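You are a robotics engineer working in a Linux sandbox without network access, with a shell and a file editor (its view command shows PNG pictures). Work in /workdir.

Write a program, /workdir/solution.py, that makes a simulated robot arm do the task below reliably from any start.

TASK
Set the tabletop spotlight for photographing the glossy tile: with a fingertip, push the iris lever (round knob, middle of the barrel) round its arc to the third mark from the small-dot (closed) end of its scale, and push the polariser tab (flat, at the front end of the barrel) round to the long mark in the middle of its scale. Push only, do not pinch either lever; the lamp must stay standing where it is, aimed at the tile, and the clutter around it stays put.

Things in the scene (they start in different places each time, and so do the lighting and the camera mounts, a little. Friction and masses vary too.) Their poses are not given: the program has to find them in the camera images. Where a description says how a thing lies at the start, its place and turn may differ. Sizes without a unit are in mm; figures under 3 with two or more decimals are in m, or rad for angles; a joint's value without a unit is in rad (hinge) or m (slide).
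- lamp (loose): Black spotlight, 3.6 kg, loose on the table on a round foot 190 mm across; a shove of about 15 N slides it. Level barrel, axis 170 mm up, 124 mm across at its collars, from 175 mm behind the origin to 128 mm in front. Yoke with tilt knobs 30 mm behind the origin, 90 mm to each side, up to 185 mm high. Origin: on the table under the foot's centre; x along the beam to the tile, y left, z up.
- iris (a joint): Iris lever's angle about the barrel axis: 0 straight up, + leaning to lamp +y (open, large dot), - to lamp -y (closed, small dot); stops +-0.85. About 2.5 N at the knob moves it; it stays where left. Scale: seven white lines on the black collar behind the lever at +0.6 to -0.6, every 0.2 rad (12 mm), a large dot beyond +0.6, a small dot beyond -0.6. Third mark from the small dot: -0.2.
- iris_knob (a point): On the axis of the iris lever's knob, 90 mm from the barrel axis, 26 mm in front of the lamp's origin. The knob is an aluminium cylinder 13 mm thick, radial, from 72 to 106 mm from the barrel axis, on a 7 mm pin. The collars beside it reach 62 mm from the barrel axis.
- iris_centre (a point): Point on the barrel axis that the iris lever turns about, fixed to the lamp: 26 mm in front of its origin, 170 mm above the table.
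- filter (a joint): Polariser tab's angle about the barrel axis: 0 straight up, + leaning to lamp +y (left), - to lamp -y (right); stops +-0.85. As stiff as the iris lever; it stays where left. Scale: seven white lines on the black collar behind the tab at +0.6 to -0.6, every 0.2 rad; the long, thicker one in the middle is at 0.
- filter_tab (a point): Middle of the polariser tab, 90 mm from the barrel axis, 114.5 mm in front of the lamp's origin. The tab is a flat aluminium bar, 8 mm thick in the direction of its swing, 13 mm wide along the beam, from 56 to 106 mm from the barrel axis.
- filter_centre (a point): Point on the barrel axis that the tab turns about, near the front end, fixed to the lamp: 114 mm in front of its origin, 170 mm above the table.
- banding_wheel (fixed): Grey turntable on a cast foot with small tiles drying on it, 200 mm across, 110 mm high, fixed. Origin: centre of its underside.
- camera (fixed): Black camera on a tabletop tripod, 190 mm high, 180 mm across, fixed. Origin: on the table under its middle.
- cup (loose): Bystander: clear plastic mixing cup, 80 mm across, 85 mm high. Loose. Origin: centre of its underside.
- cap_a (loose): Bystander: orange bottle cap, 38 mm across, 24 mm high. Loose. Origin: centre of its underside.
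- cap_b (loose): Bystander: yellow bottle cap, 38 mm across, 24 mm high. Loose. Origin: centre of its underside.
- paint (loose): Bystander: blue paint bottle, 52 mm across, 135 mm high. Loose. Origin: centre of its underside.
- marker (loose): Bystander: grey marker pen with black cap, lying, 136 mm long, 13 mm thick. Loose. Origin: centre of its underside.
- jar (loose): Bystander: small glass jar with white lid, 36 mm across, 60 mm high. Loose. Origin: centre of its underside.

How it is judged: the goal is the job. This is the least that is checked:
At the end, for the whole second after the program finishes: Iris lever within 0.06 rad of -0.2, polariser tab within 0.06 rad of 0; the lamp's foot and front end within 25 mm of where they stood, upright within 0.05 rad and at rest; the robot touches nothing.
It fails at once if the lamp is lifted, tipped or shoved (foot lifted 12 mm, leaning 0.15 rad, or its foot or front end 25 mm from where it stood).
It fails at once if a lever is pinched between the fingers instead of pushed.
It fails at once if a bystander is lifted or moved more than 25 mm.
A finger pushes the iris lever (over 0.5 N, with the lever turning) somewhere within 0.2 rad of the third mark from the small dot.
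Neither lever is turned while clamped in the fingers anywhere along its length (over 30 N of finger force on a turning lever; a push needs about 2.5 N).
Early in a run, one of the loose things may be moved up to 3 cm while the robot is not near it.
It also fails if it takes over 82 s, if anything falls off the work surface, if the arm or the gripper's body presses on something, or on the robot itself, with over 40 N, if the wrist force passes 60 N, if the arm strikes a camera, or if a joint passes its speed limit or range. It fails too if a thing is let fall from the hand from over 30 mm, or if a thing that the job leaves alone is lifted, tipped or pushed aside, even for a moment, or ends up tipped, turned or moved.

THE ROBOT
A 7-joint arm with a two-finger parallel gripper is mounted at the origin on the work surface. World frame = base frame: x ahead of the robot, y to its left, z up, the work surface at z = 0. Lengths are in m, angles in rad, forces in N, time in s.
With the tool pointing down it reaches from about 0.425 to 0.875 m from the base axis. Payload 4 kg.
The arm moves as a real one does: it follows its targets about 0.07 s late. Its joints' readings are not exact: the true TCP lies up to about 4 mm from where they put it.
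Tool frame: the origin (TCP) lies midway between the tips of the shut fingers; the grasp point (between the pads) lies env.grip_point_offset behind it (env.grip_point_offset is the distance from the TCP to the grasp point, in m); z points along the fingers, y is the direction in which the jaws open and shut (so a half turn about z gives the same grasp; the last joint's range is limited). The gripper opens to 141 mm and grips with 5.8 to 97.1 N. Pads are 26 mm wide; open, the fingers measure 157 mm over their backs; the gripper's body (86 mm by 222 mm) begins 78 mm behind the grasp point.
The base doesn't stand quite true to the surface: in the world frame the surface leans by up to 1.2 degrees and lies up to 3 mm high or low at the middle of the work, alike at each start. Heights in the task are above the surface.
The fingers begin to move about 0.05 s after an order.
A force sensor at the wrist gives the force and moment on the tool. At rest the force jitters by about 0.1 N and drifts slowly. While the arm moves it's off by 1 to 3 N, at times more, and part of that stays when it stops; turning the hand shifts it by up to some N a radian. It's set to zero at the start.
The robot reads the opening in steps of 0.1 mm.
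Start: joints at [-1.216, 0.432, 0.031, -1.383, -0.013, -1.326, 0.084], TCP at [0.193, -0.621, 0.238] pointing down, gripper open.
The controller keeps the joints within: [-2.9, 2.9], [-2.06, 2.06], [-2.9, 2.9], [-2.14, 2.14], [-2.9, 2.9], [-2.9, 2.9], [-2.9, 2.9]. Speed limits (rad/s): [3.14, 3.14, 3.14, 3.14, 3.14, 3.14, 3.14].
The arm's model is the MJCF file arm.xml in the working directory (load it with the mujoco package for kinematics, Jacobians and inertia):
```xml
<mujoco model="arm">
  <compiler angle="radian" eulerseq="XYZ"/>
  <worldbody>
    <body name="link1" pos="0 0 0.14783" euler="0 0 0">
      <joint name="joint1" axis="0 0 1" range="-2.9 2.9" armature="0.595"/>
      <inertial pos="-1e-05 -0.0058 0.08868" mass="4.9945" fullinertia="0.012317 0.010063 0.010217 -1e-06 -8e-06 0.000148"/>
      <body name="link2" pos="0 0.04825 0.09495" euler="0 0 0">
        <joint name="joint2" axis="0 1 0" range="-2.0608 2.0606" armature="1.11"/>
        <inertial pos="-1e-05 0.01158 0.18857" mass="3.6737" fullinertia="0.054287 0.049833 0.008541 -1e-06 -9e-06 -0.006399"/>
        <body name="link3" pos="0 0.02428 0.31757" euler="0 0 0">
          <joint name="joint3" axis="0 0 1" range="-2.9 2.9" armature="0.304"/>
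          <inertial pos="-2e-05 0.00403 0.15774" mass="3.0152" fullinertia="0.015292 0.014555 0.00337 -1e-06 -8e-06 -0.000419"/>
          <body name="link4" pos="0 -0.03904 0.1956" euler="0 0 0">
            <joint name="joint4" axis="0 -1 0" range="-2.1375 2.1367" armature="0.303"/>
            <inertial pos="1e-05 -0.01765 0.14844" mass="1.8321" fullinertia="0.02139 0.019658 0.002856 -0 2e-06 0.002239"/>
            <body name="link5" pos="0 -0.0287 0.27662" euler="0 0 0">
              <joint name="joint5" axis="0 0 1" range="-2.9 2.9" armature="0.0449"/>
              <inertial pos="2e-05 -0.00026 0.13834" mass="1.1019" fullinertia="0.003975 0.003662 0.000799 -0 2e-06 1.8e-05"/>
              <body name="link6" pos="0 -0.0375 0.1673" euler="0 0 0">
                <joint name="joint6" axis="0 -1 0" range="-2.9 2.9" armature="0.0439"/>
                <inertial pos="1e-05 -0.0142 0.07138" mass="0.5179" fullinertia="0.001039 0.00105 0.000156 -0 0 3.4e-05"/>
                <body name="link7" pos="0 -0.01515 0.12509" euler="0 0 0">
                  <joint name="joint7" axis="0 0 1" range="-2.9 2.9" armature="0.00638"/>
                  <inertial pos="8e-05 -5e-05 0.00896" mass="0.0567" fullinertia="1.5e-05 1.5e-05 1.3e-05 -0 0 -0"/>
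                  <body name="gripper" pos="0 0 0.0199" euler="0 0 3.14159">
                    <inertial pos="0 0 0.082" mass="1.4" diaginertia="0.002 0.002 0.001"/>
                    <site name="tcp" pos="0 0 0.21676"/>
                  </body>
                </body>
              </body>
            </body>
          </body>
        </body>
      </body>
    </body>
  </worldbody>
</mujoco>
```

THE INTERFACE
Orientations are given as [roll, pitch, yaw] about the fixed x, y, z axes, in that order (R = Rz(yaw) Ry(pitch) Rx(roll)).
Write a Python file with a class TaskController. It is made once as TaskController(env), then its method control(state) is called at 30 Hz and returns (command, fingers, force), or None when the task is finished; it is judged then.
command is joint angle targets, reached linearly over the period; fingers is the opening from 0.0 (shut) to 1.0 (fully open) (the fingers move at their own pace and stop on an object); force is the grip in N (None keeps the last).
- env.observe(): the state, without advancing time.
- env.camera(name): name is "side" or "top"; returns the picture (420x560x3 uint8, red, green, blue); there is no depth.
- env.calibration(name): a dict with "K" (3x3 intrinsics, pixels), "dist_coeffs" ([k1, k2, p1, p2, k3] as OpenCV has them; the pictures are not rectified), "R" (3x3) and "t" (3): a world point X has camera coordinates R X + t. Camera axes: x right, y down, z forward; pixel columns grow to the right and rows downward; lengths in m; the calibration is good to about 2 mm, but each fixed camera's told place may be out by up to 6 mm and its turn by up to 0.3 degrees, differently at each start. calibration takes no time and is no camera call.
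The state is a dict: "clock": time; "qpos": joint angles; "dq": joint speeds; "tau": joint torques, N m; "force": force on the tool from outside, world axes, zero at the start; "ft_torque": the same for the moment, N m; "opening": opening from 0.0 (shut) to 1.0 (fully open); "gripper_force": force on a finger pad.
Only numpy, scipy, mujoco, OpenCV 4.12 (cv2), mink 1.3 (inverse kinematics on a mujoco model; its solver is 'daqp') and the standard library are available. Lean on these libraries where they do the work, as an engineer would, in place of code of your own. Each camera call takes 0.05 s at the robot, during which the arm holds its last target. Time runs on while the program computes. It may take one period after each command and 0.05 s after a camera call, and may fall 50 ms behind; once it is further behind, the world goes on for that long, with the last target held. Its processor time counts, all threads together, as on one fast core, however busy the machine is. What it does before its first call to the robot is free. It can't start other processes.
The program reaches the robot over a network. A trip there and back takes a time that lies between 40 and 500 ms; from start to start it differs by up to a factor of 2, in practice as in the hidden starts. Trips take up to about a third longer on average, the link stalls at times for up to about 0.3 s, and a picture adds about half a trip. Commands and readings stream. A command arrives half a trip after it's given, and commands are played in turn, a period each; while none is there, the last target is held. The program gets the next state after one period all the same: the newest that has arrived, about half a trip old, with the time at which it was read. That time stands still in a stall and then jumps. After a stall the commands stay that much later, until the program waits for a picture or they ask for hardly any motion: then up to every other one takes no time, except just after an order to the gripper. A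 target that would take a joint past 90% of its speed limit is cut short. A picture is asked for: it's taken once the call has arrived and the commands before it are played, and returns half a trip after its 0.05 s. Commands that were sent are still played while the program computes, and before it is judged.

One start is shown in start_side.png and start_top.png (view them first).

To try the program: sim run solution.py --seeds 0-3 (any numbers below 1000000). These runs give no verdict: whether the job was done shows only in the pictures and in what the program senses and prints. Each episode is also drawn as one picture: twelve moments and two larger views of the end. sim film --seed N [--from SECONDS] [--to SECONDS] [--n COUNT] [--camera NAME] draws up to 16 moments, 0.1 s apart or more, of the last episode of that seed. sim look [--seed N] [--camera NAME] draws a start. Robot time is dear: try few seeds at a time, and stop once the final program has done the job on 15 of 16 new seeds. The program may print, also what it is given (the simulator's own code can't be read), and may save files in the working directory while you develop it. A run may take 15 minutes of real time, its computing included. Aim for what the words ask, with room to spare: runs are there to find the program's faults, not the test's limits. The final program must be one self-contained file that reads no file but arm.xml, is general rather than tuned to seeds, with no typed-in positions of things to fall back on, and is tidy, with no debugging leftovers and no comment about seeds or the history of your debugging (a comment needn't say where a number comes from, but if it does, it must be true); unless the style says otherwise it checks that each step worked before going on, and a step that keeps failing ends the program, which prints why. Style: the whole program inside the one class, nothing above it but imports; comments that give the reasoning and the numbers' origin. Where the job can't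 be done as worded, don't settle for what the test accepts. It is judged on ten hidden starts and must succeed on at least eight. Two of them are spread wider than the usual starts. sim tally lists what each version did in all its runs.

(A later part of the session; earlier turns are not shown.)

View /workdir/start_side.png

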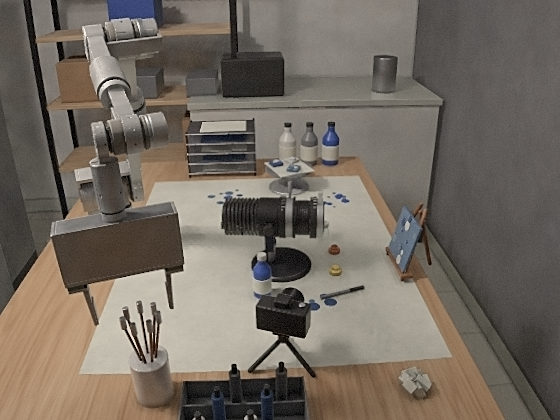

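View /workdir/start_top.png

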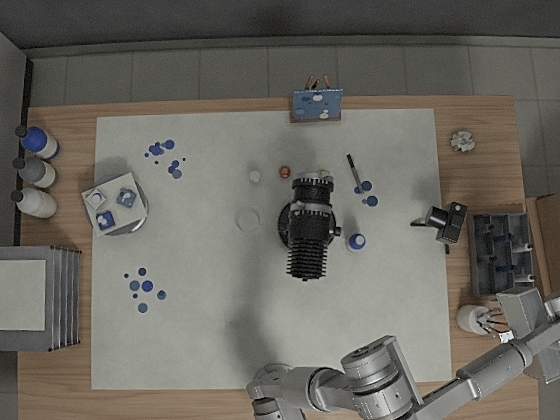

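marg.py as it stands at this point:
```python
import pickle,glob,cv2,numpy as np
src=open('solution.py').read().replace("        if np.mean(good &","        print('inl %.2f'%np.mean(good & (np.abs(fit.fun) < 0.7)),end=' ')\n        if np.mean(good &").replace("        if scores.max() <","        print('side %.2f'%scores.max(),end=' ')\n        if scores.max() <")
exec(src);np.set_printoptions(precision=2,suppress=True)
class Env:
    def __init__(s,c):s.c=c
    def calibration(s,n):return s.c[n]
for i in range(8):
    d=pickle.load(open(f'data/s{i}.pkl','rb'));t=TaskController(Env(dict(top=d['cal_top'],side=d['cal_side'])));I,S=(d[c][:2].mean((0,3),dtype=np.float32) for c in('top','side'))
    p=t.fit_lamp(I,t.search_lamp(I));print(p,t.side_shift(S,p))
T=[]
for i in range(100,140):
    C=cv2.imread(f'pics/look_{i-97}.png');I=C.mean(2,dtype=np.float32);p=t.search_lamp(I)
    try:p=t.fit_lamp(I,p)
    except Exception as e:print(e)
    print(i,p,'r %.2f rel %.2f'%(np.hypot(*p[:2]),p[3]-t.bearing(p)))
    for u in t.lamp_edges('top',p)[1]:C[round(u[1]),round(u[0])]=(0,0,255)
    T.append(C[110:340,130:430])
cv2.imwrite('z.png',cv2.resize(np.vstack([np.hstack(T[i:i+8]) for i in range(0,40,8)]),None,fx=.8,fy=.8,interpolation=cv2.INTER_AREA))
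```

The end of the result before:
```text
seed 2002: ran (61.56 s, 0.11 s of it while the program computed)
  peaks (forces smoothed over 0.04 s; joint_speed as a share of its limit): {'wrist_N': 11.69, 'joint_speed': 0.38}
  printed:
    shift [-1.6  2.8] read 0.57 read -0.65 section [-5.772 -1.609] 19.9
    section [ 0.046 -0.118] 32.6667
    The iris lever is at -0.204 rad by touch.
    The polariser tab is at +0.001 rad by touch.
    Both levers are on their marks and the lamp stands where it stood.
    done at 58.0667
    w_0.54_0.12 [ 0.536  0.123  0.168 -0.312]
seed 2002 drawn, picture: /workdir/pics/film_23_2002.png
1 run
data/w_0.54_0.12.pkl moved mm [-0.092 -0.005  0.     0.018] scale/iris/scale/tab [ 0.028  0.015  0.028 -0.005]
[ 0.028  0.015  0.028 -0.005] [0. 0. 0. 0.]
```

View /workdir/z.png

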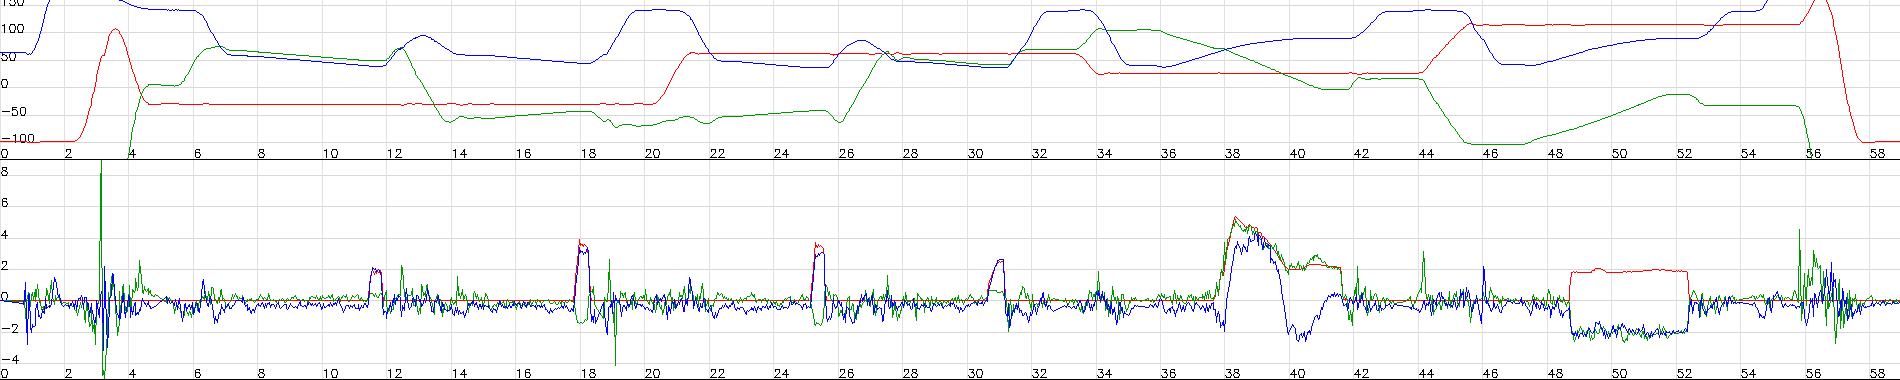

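```bash
cd /workdir; python -c "
import pickle,numpy as np;np.set_printoptions(precision=3,suppress=True,linewidth=150)
L=pickle.load(open('data/w_0.54_0.12.pkl','rb'))['log'];print(L[(L[:,0]>2.9)&(L[:,0]<3.35)][:,[0,4,5,6,7,8,9,10]])"
sim run solution.py --seeds 2004-2009 | grep -v drawn; sim run solution.py --seeds 2010-2015| grep -v drawn;  sim run solution.py --seeds 129| grep -v drawn
cat > ev2.py <<'E'
exec(open('ev.py').read().split('tiles=[]')[0])
d=pickle.load(open('data/s5.pkl','rb'));t=T(Env(dict(top=d['cal_top'],side=d['cal_side'])));tiles=[]
for s in list(range(2000,2016))+[129]:
    f=max(glob.glob(f'pics/film_*_{s}.png'),key=os.path.getmtime);C=cv2.resize(cv2.imread(f)[675:,:600],(560,420),interpolation=cv2.INTER_CUBIC).astype(np.float32);I=C.mean(2)
    p=t.fit_lamp(I,t.search_lamp(I));col=[];out=[]
    for lv,mx in zip(t.LEVERS,(.0095,.100)):
        o=np.linspace(-.08,.08,81);m=np.arange(-3,4)*.2
        mo=o[t.sample(I,t.project('top',t.to_world(p,t.polar(mx+np.array([-.002,0,.001])[:,None],.062,o[:,None,None]+m).reshape(81,-1,3)))).mean(1).argmax()];out.append(mo)
        A,X=np.meshgrid(lv.target+np.linspace(.3,-.3,300),lv.x+np.linspace(.018,-.024,198))
        pts=np.stack([X,.106*np.sin(A)+.062*mo,0*X+.106*np.cos(lv.target)],-1)
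        im=(t.sample(C,t.project('top',t.to_world(p,pts)))*1.35).clip(0,255).astype(np.uint8).copy()
        for k in(120,180):im[::4,k]=(0,0,255)
        im[:12,150]=(0,255,0);im[84,:12]=(0,255,0);col.insert(0,im)
    im=np.pad(np.vstack(col),((0,6),(0,6),(0,0)));cv2.putText(im,str(s),(3,18),0,.6,(0,255,255),2);tiles.append(im);print(s,p,np.array(out))
tiles.append(im*0);cv2.imwrite('top.png',np.vstack([np.hstack(tiles[i:i+6]) for i in(0,6,12)]))
E
python ev2.py
```

View /workdir/top.png

```text
[[  2.917   0.313  -0.55    0.354  -0.986  -1.17   -1.407   0.   ]
 [  2.958   0.329  -0.537   0.353   0.149  -2.996  -1.379   0.   ]
 [  2.983   0.339  -0.529   0.352   0.631  -0.496  -0.677   0.   ]
 [  3.008   0.349  -0.521   0.352   0.463  -0.8    -0.01    0.   ]
 [  3.008   0.349  -0.521   0.352   0.463  -0.8    -0.01    0.   ]
 [  3.092   0.383  -0.489   0.349  -0.302   0.314  -1.071   0.   ]
 [  3.125   0.396  -0.475   0.349   5.091   6.105   0.237   0.   ]
 [  3.142   0.402  -0.469   0.349  13.671  13.269   0.622   0.   ]
 [  3.183   0.407  -0.464   0.348   0.967  -5.325   0.311   0.   ]
 [  3.217   0.408  -0.46    0.347  -2.945  -3.761  -3.173   0.   ]
 [  3.25    0.414  -0.449   0.347 -10.321  -4.06    2.181   0.   ]
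 [  3.283   0.427  -0.432   0.346  -2.272  -3.506   0.361   0.   ]
 [  3.325   0.449  -0.408   0.344   4.123  -3.345  -2.992   0.   ]]
seed 2004: ran (58.94 s, 0.12 s of it while the program computed)
  peaks (forces smoothed over 0.04 s; joint_speed as a share of its limit): {'wrist_N': 10.49, 'joint_speed': 0.35}
  printed:
    The iris lever is at -0.201 rad by touch.
    The polariser tab is at +0.001 rad by touch.
    Both levers are on their marks and the lamp stands where it stood.
seed 2005: ran (59.48 s, 0.09 s of it while the program computed)
  peaks (forces smoothed over 0.04 s; joint_speed as a share of its limit): {'wrist_N': 5.06, 'joint_speed': 0.35}
  printed:
    The iris lever is at -0.200 rad by touch.
    The polariser tab is at -0.001 rad by touch.
    Both levers are on their marks and the lamp stands where it stood.
seed 2006: ran (59.48 s, 0.12 s of it while the program computed)
  peaks (forces smoothed over 0.04 s; joint_speed as a share of its limit): {'wrist_N': 6.68, 'joint_speed': 0.35}
  printed:
    The iris lever is at -0.205 rad by touch.
    The polariser tab is at -0.000 rad by touch.
    Both levers are on their marks and the lamp stands where it stood.
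seed 2007: ran (59.33 s, 0.11 s of it while the program computed)
  peaks (forces smoothed over 0.04 s; joint_speed as a share of its limit): {'wrist_N': 7.98, 'joint_speed': 0.35}
  printed:
    The iris lever is at -0.204 rad by touch.
    The polariser tab is at -0.000 rad by touch.
    Both levers are on their marks and the lamp stands where it stood.
seed 2008: ran (58.54 s, 0.07 s of it while the program computed)
  peaks (forces smoothed over 0.04 s; joint_speed as a share of its limit): {'wrist_N': 3.89, 'joint_speed': 0.35}
  printed:
    The iris lever is at -0.199 rad by touch.
    The polariser tab is at +0.001 rad by touch.
    Both levers are on their marks and the lamp stands where it stood.
seed 2009: ran (59.43 s, 0.07 s of it while the program computed)
  peaks (forces smoothed over 0.04 s; joint_speed as a share of its limit): {'wrist_N': 6.97, 'joint_speed': 0.37}
  printed:
    The iris lever is at -0.202 rad by touch.
    The polariser tab is at +0.002 rad by touch.
    Both levers are on their marks and the lamp stands where it stood.
6 run
seed 2010: ran (58.17 s, 0.1 s of it while the program computed)
  peaks (forces smoothed over 0.04 s; joint_speed as a share of its limit): {'wrist_N': 5.86, 'joint_speed': 0.35}
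  printed:
    The iris lever is at -0.201 rad by touch.
    The polariser tab is at -0.001 rad by touch.
    Both levers are on their marks and the lamp stands where it stood.
seed 2011: ran (58.4 s, 0.1 s of it while the program computed)
  peaks (forces smoothed over 0.04 s; joint_speed as a share of its limit): {'wrist_N': 4.87, 'joint_speed': 0.34}
  printed:
    The iris lever is at -0.203 rad by touch.
    The polariser tab is at +0.001 rad by touch.
    Both levers are on their marks and the lamp stands where it stood.
seed 2012: ran (69.92 s, 0.1 s of it while the program computed)
  peaks (forces smoothed over 0.04 s; joint_speed as a share of its limit): {'wrist_N': 5.68, 'joint_speed': 0.38}
  printed:
    The iris lever is at -0.201 rad by touch.
    The polariser tab is at +0.001 rad by touch.
    Both levers are on their marks and the lamp stands where it stood.
seed 2013: ran (57.93 s, 0.12 s of it while the program computed)
  peaks (forces smoothed over 0.04 s; joint_speed as a share of its limit): {'wrist_N': 8.14, 'joint_speed': 0.36}
  printed:
    The iris lever is at -0.201 rad by touch.
    The polariser tab is at -0.007 rad by touch.
    Both levers are on their marks and the lamp stands where it stood.
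seed 2014: ran (59.32 s, 0.1 s of it while the program computed)
  peaks (forces smoothed over 0.04 s; joint_speed as a share of its limit): {'wrist_N': 5.72, 'joint_speed': 0.36}
  printed:
    The iris lever is at -0.200 rad by touch.
    The polariser tab is at -0.002 rad by touch.
    Both levers are on their marks and the lamp stands where it stood.
seed 2015: ran (57.63 s, 0.09 s of it while the program computed)
  peaks (forces smoothed over 0.04 s; joint_speed as a share of its limit): {'wrist_N': 3.76, 'joint_speed': 0.32}
  printed:
    The iris lever is at -0.201 rad by touch.
    The polariser tab is at +0.003 rad by touch.
    Both levers are on their marks and the lamp stands where it stood.
6 run
seed 129: ran (57.84 s, 0.07 s of it while the program computed)
  peaks (forces smoothed over 0.04 s; joint_speed as a share of its limit): {'wrist_N': 7.99, 'joint_speed': 0.31}
  printed:
    The iris lever is at -0.203 rad by touch.
    The polariser tab is at +0.000 rad by touch.
    Both levers are on their marks and the lamp stands where it stood.
1 run
Traceback (most recent call last):
  File "/workdir/ev2.py", line 5, in <module>
    p=t.fit_lamp(I,t.search_lamp(I));col=[];out=[]
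  File "/workdir/solution.py", line 416, in fit_lamp
    raise self.Setback("the lamp was not found in the top view")
solution.TaskController.Setback: the lamp was not found in the top view
```

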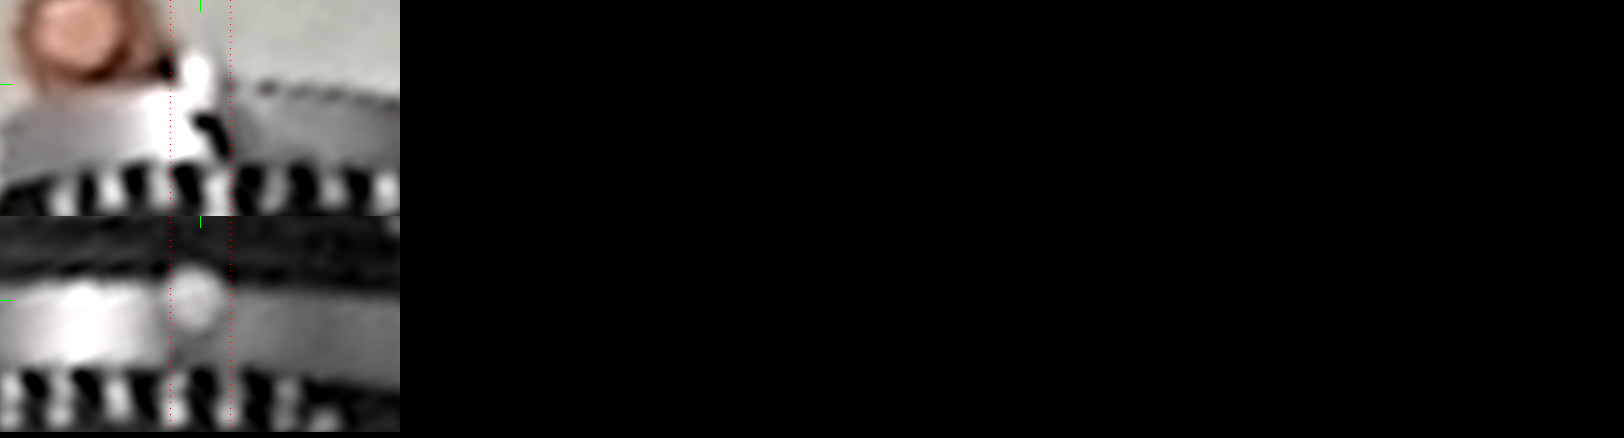

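```bash
cd /workdir; cat > dbg.py <<'E'
exec(open('marg.py').read().split('for i in range(8)')[0]);import os
d=pickle.load(open('data/s5.pkl','rb'));t=TaskController(Env(dict(top=d['cal_top'],side=d['cal_side'])));T=[]
for s in list(range(2000,2016))+[129]:
    f=max(glob.glob(f'pics/film_*_{s}.png'),key=os.path.getmtime);F=cv2.imread(f);C=cv2.resize(F[675:,:600],(560,420),interpolation=cv2.INTER_CUBIC);I=C.mean(2,dtype=np.float32)
    p=t.search_lamp(I)
    try:t.fit_lamp(I,p)
    except t.Setback:
        for u in t.lamp_edges('top',p)[1]:cv2.circle(C,(round(u[0]),round(u[1])),0,(0,0,255))
        T.append(C)
    print(s,F.shape,p)
cv2.imwrite('z.png',cv2.resize(np.hstack(T[:2]),None,fx=1.7,fy=1.7))
E
python dbg.py
```

View /workdir/z.png

```text
inl 0.42 2000 (1125, 1200, 3) [0.51 0.04 0.17 0.  ]
inl 0.55 2001 (1125, 1200, 3) [ 0.57 -0.    0.17  0.87]
inl 0.46 2002 (1125, 1200, 3) [ 0.54  0.11  0.17 -0.35]
inl 0.42 2003 (1125, 1200, 3) [0.46 0.04 0.17 0.79]
inl 0.49 2004 (1125, 1200, 3) [ 0.51 -0.04  0.17  0.17]
inl 0.47 2005 (1125, 1200, 3) [ 0.51 -0.02  0.17  0.35]
inl 0.45 2006 (1125, 1200, 3) [ 0.55  0.    0.17 -0.17]
inl 0.43 2007 (1125, 1200, 3) [0.54 0.   0.17 0.  ]
inl 0.41 2008 (1125, 1200, 3) [ 0.52  0.04  0.17 -0.44]
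inl 0.44 2009 (1125, 1200, 3) [ 0.46 -0.03  0.17 -0.35]
inl 0.51 2010 (1125, 1200, 3) [ 0.49 -0.07  0.17 -0.35]
inl 0.50 2011 (1125, 1200, 3) [ 0.51 -0.05  0.17 -0.26]
inl 0.48 2012 (1125, 1200, 3) [ 0.42 -0.07  0.17 -0.35]
inl 0.38 2013 (1125, 1200, 3) [ 0.43 -0.04  0.17  0.35]
inl 0.46 2014 (1125, 1200, 3) [0.56 0.04 0.17 0.  ]
inl 0.54 2015 (1125, 1200, 3) [ 0.5  -0.17  0.17  0.35]
inl 0.59 129 (1125, 1200, 3) [ 0.5  -0.17  0.17  0.61]
```

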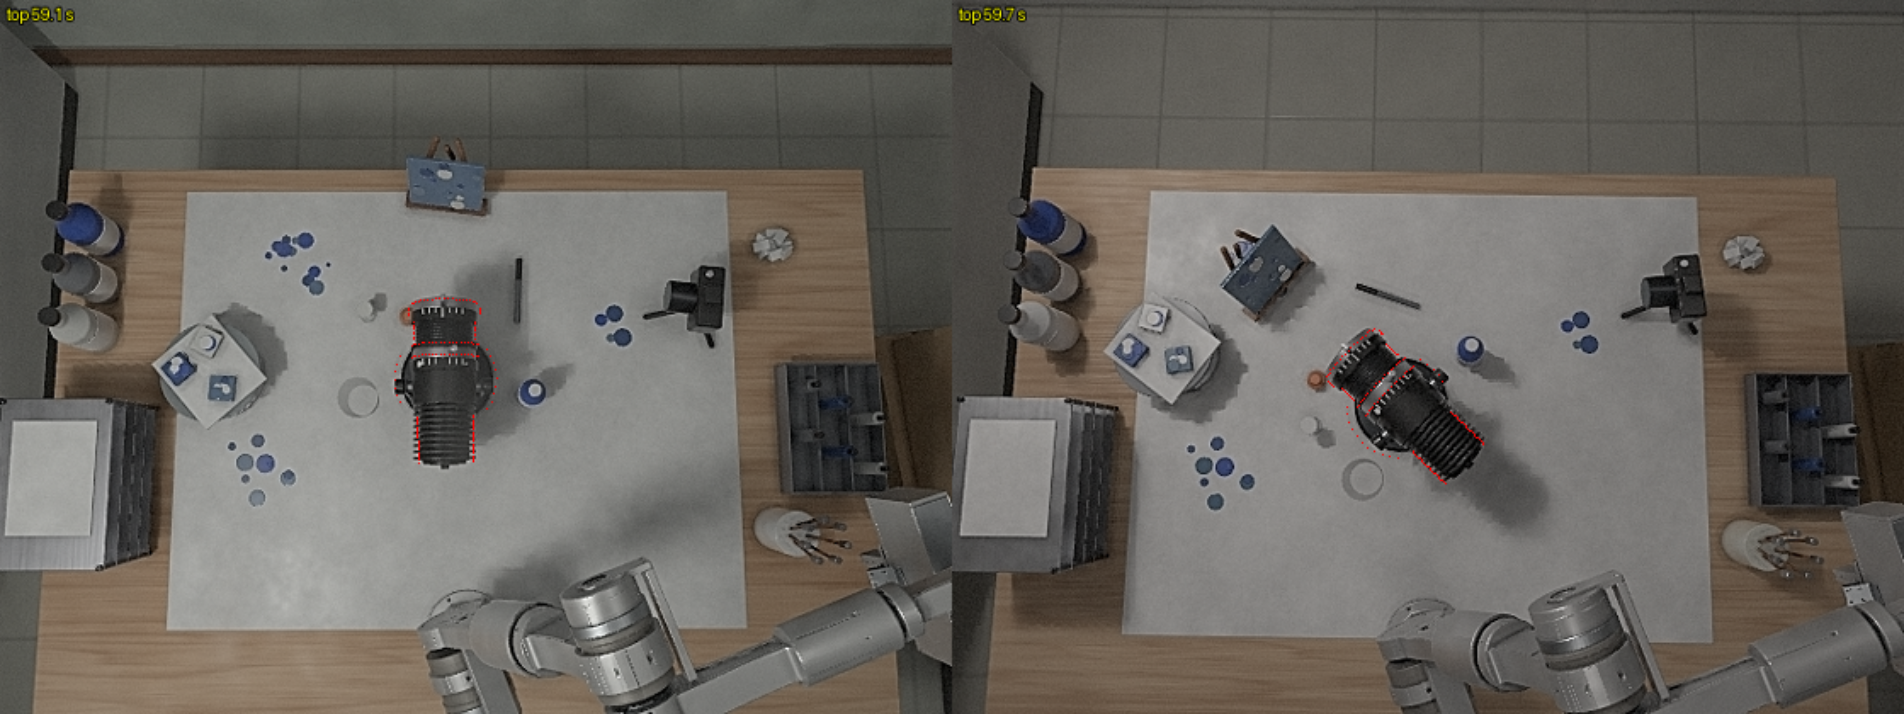

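```bash
cd /workdir; cat > dbg.py <<'E'
exec(open('marg.py').read().split('for i in range(8)')[0]);import os
d=pickle.load(open('data/w_0.54_0.12.pkl','rb'));t=TaskController(Env(d['cams']));I=cv2.resize(cv2.imread('pics/film_22_2002.png')[675:,:600],(560,420),interpolation=cv2.INTER_CUBIC).mean(2,dtype=np.float32)
for f in range(445,495,5):
    t.cameras['top'].update(K=np.array([[f,0,279.5],[0,f,209.5],[0,0,1.]]),dist_coeffs=np.zeros(5))
    try:print(f,t.fit_lamp(I,t.search_lamp(I)))
    except t.Setback:print(f)
E
python dbg.py
sed -i "s/;tiles=\[\]$/;tiles=[];t.cameras['top'].update(K=np.array([[466,0,279.5],[0,466,209.5],[0,0,1.]]),dist_coeffs=np.zeros(5))/; s/f=max(glob/f=(min if s==2002 else max)(glob/" ev2.py; python ev2.py; sim tally; sed -n 1,150p solution.py; awk 'length>100' solution.py
```

View /workdir/top.png

```text
inl 0.83 445 [ 0.54  0.13  0.17 -0.32]
inl 0.81 450 [ 0.54  0.13  0.17 -0.31]
inl 0.75 455 [ 0.54  0.13  0.17 -0.31]
inl 0.72 460 [ 0.54  0.12  0.17 -0.31]
inl 0.60 465 [ 0.54  0.12  0.17 -0.31]
inl 0.50 470 [ 0.54  0.12  0.17 -0.3 ]
inl 0.40 475
inl 0.41 480
inl 0.46 485 [ 0.53  0.11  0.17 -0.31]
inl 0.51 490 [ 0.53  0.11  0.17 -0.31]
version 1, grab.py: 8 runs, on seeds 0-7; peak wrist force 1 N, highest fall 0 mm, largest shift of a thing to be left alone 0 mm
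version 2, exp.py: 2 runs, on seeds 0-1; peak wrist force 12 N, highest fall 0 mm, largest shift of a thing to be left alone 0 mm
version 3, dev.py: 4 runs, on seeds 0-3; peak wrist force 8 N, highest fall 0 mm, largest shift of a thing to be left alone 0 mm
version 4, fault.py: 1 runs, on seeds 6; peak wrist force 6 N, highest fall 0 mm, largest shift of a thing to be left alone 0 mm
version 5, dev.py: 3 runs, on seeds 116,129,132; peak wrist force 8 N, highest fall 0 mm, largest shift of a thing to be left alone 0 mm
version 6, solution.py as it stands: 17 runs, on seeds 129,2000-2015; peak wrist force 12 N, highest fall 0 mm, largest shift of a thing to be left alone 1 mm
version 7, dev.py: 1 runs, on seeds 2002; peak wrist force 12 N, highest fall 0 mm, largest shift of a thing to be left alone 0 mm
from collections import deque, namedtuple

import cv2
import mink
import mujoco
import numpy as np
from scipy.ndimage import convolve1d
from scipy.optimize import brentq, least_squares
from scipy.spatial.transform import Rotation


class TaskController:
    """Sets the spotlight's iris lever and polariser tab with the back of a fingertip.

    A lever may be 0.06 rad off, which is 5 mm at its end, but camera and arm together can be
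    out by three times that. So the cameras only find the lamp, its heading and the side each
    lever is on. Light touches on both flanks of the barrel then give its axis in the arm's own
    coordinates, and each lever is pushed along its arc about that axis. The hand points down
    with its jaws shut whenever it is at the lamp, so nothing can be pinched, and its tip stays
    above the barrel axis, higher than any bystander.

    A pose is (x, y, z, yaw) of the barrel frame: origin on the barrel axis above the foot's
    centre, x along the beam, z up. Angles about the barrel count from z towards +y. The table's
    lean (0.02 rad at most) is left to the tolerance. Every step that takes time is a generator
    that yields once per control period.
    """

    DT = 1 / 30
    DEADLINE = 77.0       # leaves time to lift clear within the 82 s allowed
    ATTEMPTS = 4

    # From the task description. `half` is half a lever's thickness in the direction of its
    # swing; `root` is the radius from which its full thickness shows.
    Lever = namedtuple("Lever", "name x half root is_round target")
    LEVERS = (Lever("iris lever", 0.026, 0.0065, 0.072, True, -0.2),
              Lever("polariser tab", 0.1145, 0.004, 0.062, False, 0.0))
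    LEVER_END = 0.106
    LEVER_WIDTH = 0.013
    STOP = 0.85
    AXIS_HEIGHT = 0.170
    COLLAR_RADIUS = 0.062
    FOOT_RADIUS = 0.095
    FINGER = 0.008        # TCP to a finger's back: (157 mm over the backs - 141 mm opening) / 2

    TAPER = 0.05          # slope of a finger's back, measured by touching the tab from both sides

    # The middles and radii of two plain stretches of barrel, the body behind the iris and the
    # lens tube between the levers, measured in the pictures and by touch.
    BODY_X, BODY_RADIUS = -0.030, 0.057
    TUBE_X, TUBE_RADIUS = 0.062, 0.050

    OVERLAP = 0.016       # of fingertip and lever; the tip then clears the collars by 25 mm
    HOVER = 0.140         # height over the axis at which the fingertip passes over the levers
    TOUCH_ANGLE = 0.75    # low enough to feel sideways; the hand's body still clears the levers
    TOUCH_SPEED = 0.007   # overruns by about 2 mm, a few N, while news of a touch comes back
    PUSH_SPEED = 0.025
    ON_MARK = 0.03        # half the tolerance; the rest is for the error of the felt axis

    class Setback(Exception):
        """A step's check failed."""

    def __init__(self, env):
        self.env = env
        self.cameras = {name: {key: np.asarray(env.calibration(name)[key], float)
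                               for key in ("K", "dist_coeffs", "R", "t")}
                        for name in ("top", "side")}
        model = mujoco.MjModel.from_xml_path("arm.xml")
        self.ordered = mink.Configuration(model)
        self.sensed = mink.Configuration(model)
        self.limits = [mink.ConfigurationLimit(model)]
        self.reach = mink.FrameTask("tcp", "site", position_cost=1.0, orientation_cost=0.5)
        # The spare seventh freedom keeps joint 3 near zero, and so the elbow up.
        self.elbow = mink.PostureTask(model, cost=[0, 0, 0.01, 0, 0, 0, 0], gain=0.02)
        self.elbow.set_target(np.zeros(7))
        self.recent = deque(maxlen=5)
        self.force_zero = np.zeros(3)
        self.fingers = 1.0
        self.steps = self.job()

    def control(self, state):
        self.state = state
        self.recent.append(state)
        self.sensed.update(np.asarray(state["qpos"]))
        try:
            next(self.steps)
        except StopIteration:
            return None
        return self.ordered.q, self.fingers, 10.0   # a light grip is enough to keep the jaws shut

    # ---------------------------------------------------------------- the job

    def job(self):
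        self.ordered.update(self.sensed.q)
        hand = self.sensed.get_transform_frame_to_world("tcp", "site").rotation().as_matrix()
        self.position, self.yaw = self.tip(), np.arctan2(-hand[1, 0], -hand[0, 0])
        # Above its start the arm is out of both cameras' way.
        cruise = self.AXIS_HEIGHT + self.HOVER + 0.05
        self.park, self.park_yaw = np.r_[self.position[:2], cruise], self.yaw
        self.to_set = list(self.LEVERS)

        for attempt in range(1, self.ATTEMPTS + 1):
            try:
                yield from self.attempt()
            except self.Setback as setback:
                print(f"Attempt {attempt}: {setback}.")
            yield from self.rise()
            if self.state["clock"] < self.DEADLINE - 2:   # parking takes about 3 s
                yield from self.swing(self.park, self.park_yaw)
            if not self.to_set:
                print("Both levers are on their marks and the lamp stands where it stood.")
                return
            if self.state["clock"] > self.DEADLINE - 40:   # the least that an attempt takes
                print("Giving up: no time for another attempt.")
                return
        print("Giving up: every attempt failed.")

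    def attempt(self):
        # The side view is taken first, so that a later one that matches it vouches for both.
        side_view, top_view = self.picture("side"), self.picture("top")
        seen = self.fit_lamp(top_view, self.search_lamp(top_view))
        shift = self.side_shift(side_view, seen)
        angles = {lever: self.read_lever(lever, seen, top_view, side_view, shift)
                  for lever in self.to_set}
        mask = self.barrel_mask(side_view, seen, shift)
        self.lamp = self.blend_views(seen, shift)

        # The jaws lie across the barrel, whichever way round turns the wrist least.
        carried = self.park_yaw + self.bearing(self.lamp) - self.bearing(self.park)
        yaw = seen[3] + np.pi * np.round((carried - seen[3]) / np.pi)
        yield from self.rise()
        self.fingers = 0.0
        yield from self.swing(self.to_world(self.lamp, [self.BODY_X, 0, self.HOVER]), yaw)
        if self.state["opening"] > 0.02:
            raise self.Setback("the jaws did not shut")
        self.force_zero = self.wrist_force()

        self.check_lamp_still(side_view, mask)
        yield from self.feel_axis()
        self.check_lamp_still(side_view, mask)
        for lever, angle in angles.items():
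            yield from self.set_lever(lever, angle)
            self.check_lamp_still(side_view, mask)
            self.to_set.remove(lever)

    def check_lamp_still(self, side_view, mask):
        """Matches the barrel in the earlier side view, where a pixel is about 3 mm, to a new one."""
        zoom, margin = 2, 12   # half-pixel steps, over a little more than a 3 cm move
        x, y, width, height = cv2.boundingRect(mask)

        def cut(image, border):
        """Matches the barrel in the earlier side view, where a pixel is about 3 mm, to a new one."""
        shapes = self.to_world(pose, upright @ Rotation.from_euler("x", angles[:, None]).as_matrix())
        """High where the image changes across the corners' hull, by 6 % or more, and not along it."""
Traceback (most recent call last):
  File "/workdir/ev2.py", line 5, in <module>
    p=t.fit_lamp(I,t.search_lamp(I));col=[];out=[]
  File "/workdir/solution.py", line 416, in fit_lamp
    raise self.Setback("the lamp was not found in the top view")
solution.TaskController.Setback: the lamp was not found in the top view
```

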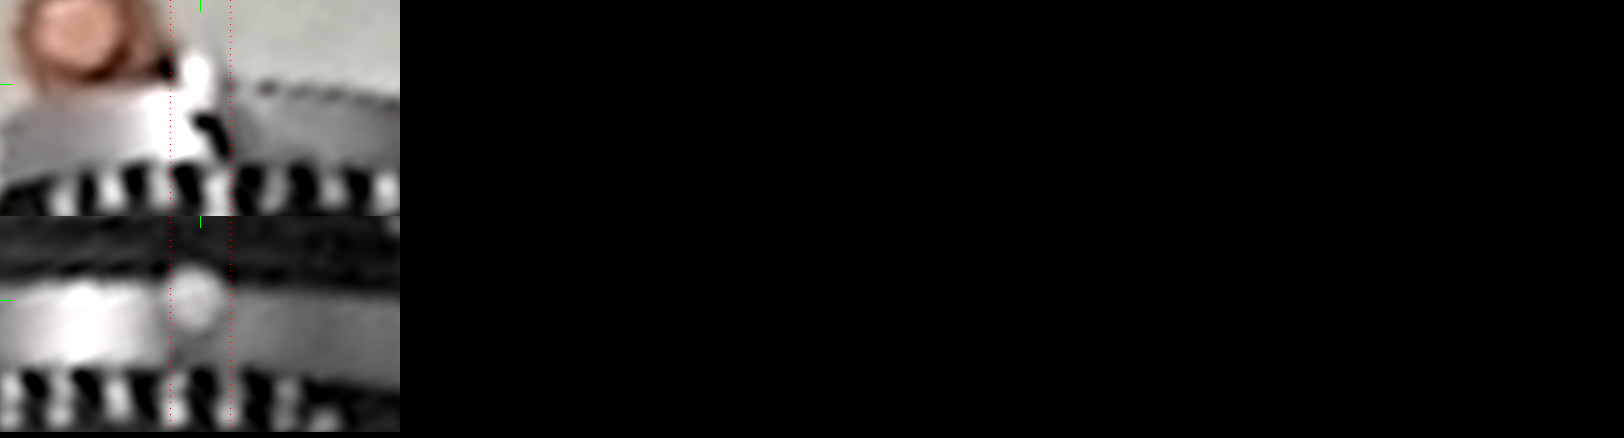

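```bash
cd /workdir; sed -i 's/466/448/g' ev2.py; python ev2.py
```

View /workdir/top.png

```text
2000 [ 0.505  0.048  0.17  -0.007] [0.04  0.038]
2001 [ 0.574 -0.005  0.17   0.834] [-0.01 -0.01]
2002 [ 0.542  0.126  0.17  -0.322] [0.036 0.044]
2003 [0.456 0.047 0.17  0.809] [0.02  0.024]
2004 [ 0.511 -0.048  0.17   0.162] [0.026 0.022]
2005 [ 0.504 -0.024  0.17   0.371] [0.036 0.038]
2006 [ 0.553  0.008  0.17  -0.175] [0.022 0.028]
2007 [0.533 0.001 0.17  0.111] [0.012 0.01 ]
2008 [ 0.516  0.048  0.17  -0.458] [0.044 0.04 ]
2009 [ 0.456 -0.032  0.17  -0.358] [0.044 0.048]
2010 [ 0.482 -0.073  0.17  -0.331] [0.046 0.042]
2011 [ 0.506 -0.056  0.17  -0.278] [0.026 0.026]
2012 [ 0.409 -0.082  0.17  -0.373] [0.014 0.022]
2013 [ 0.421 -0.044  0.17   0.362] [0.026 0.026]
2014 [0.553 0.048 0.17  0.024] [0.042 0.054]
2015 [ 0.501 -0.188  0.17   0.356] [0.04  0.042]
129 [ 0.503 -0.183  0.17   0.632] [0.044 0.044]
```

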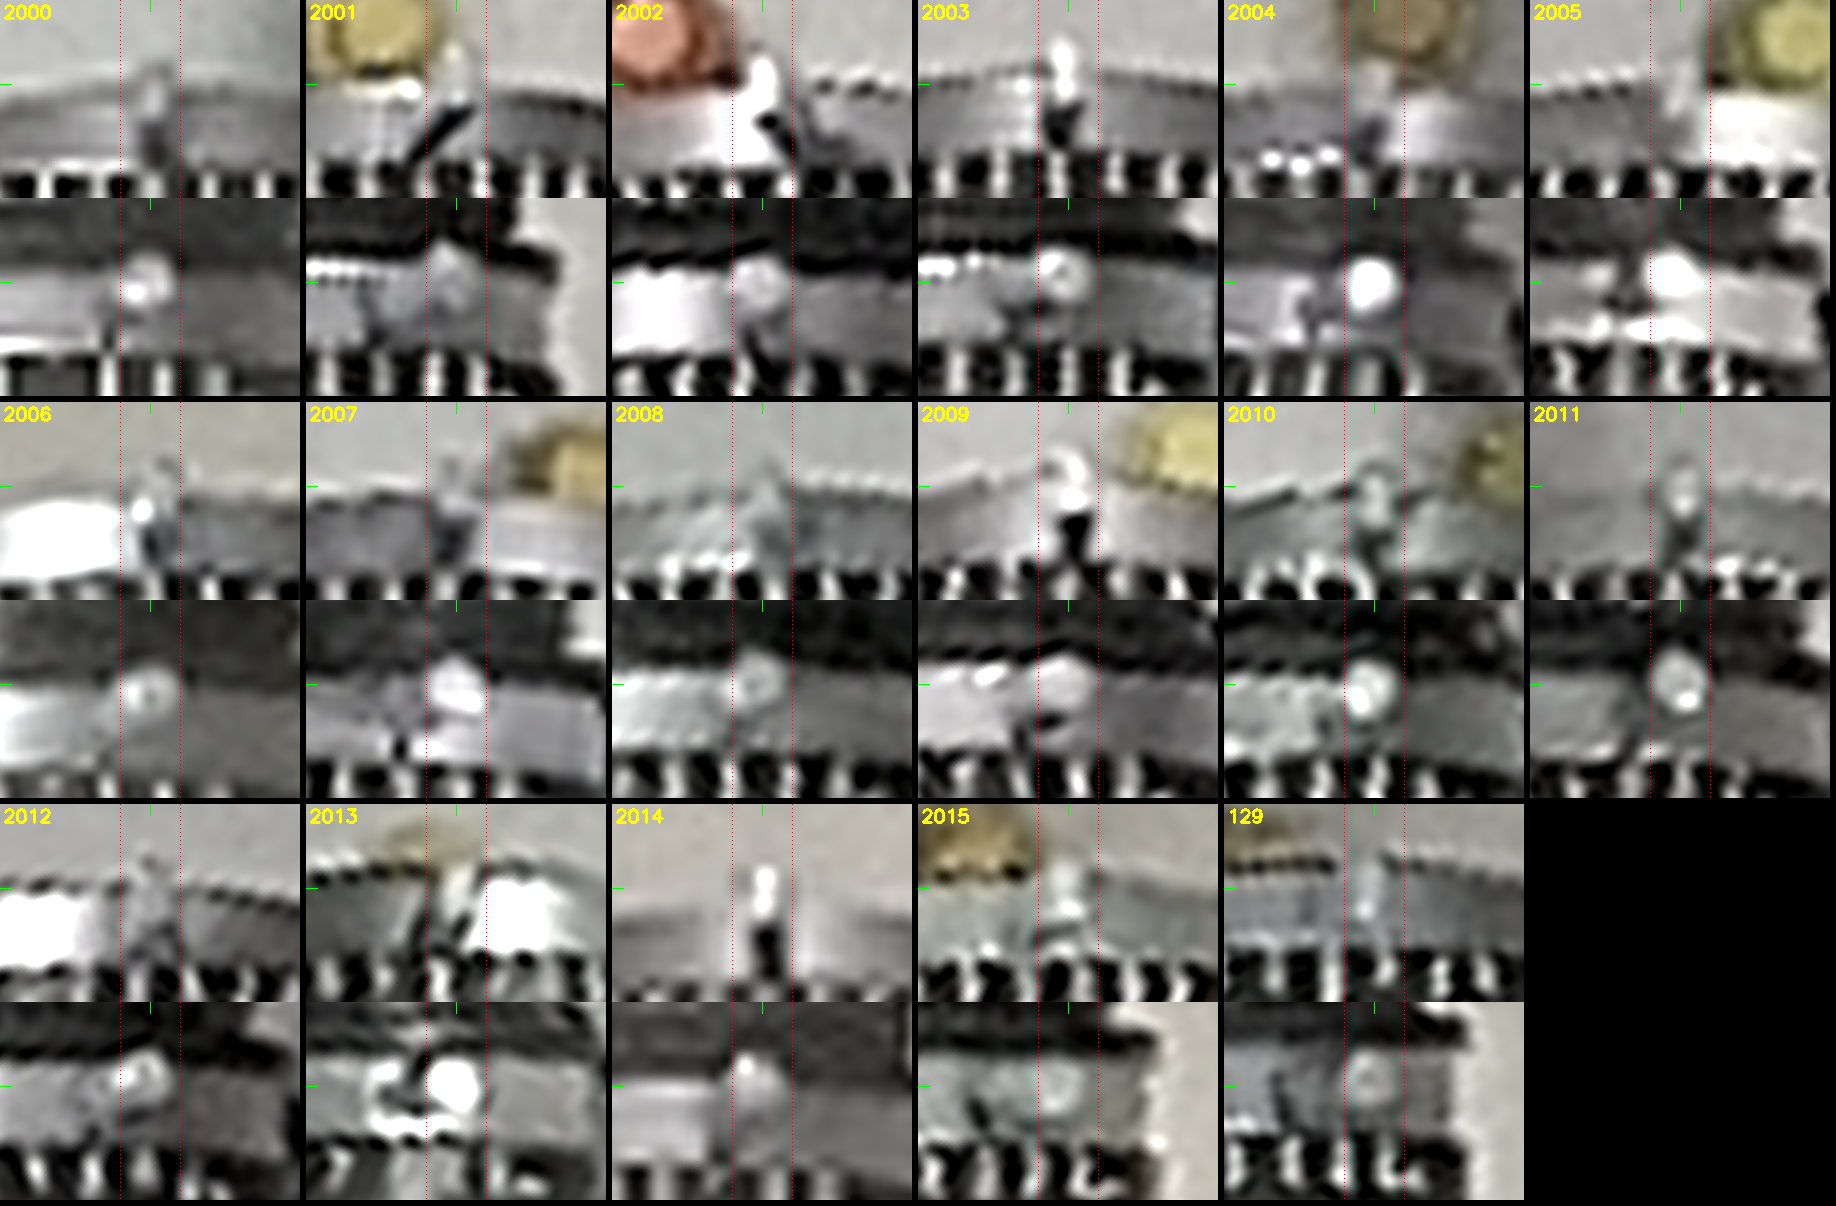

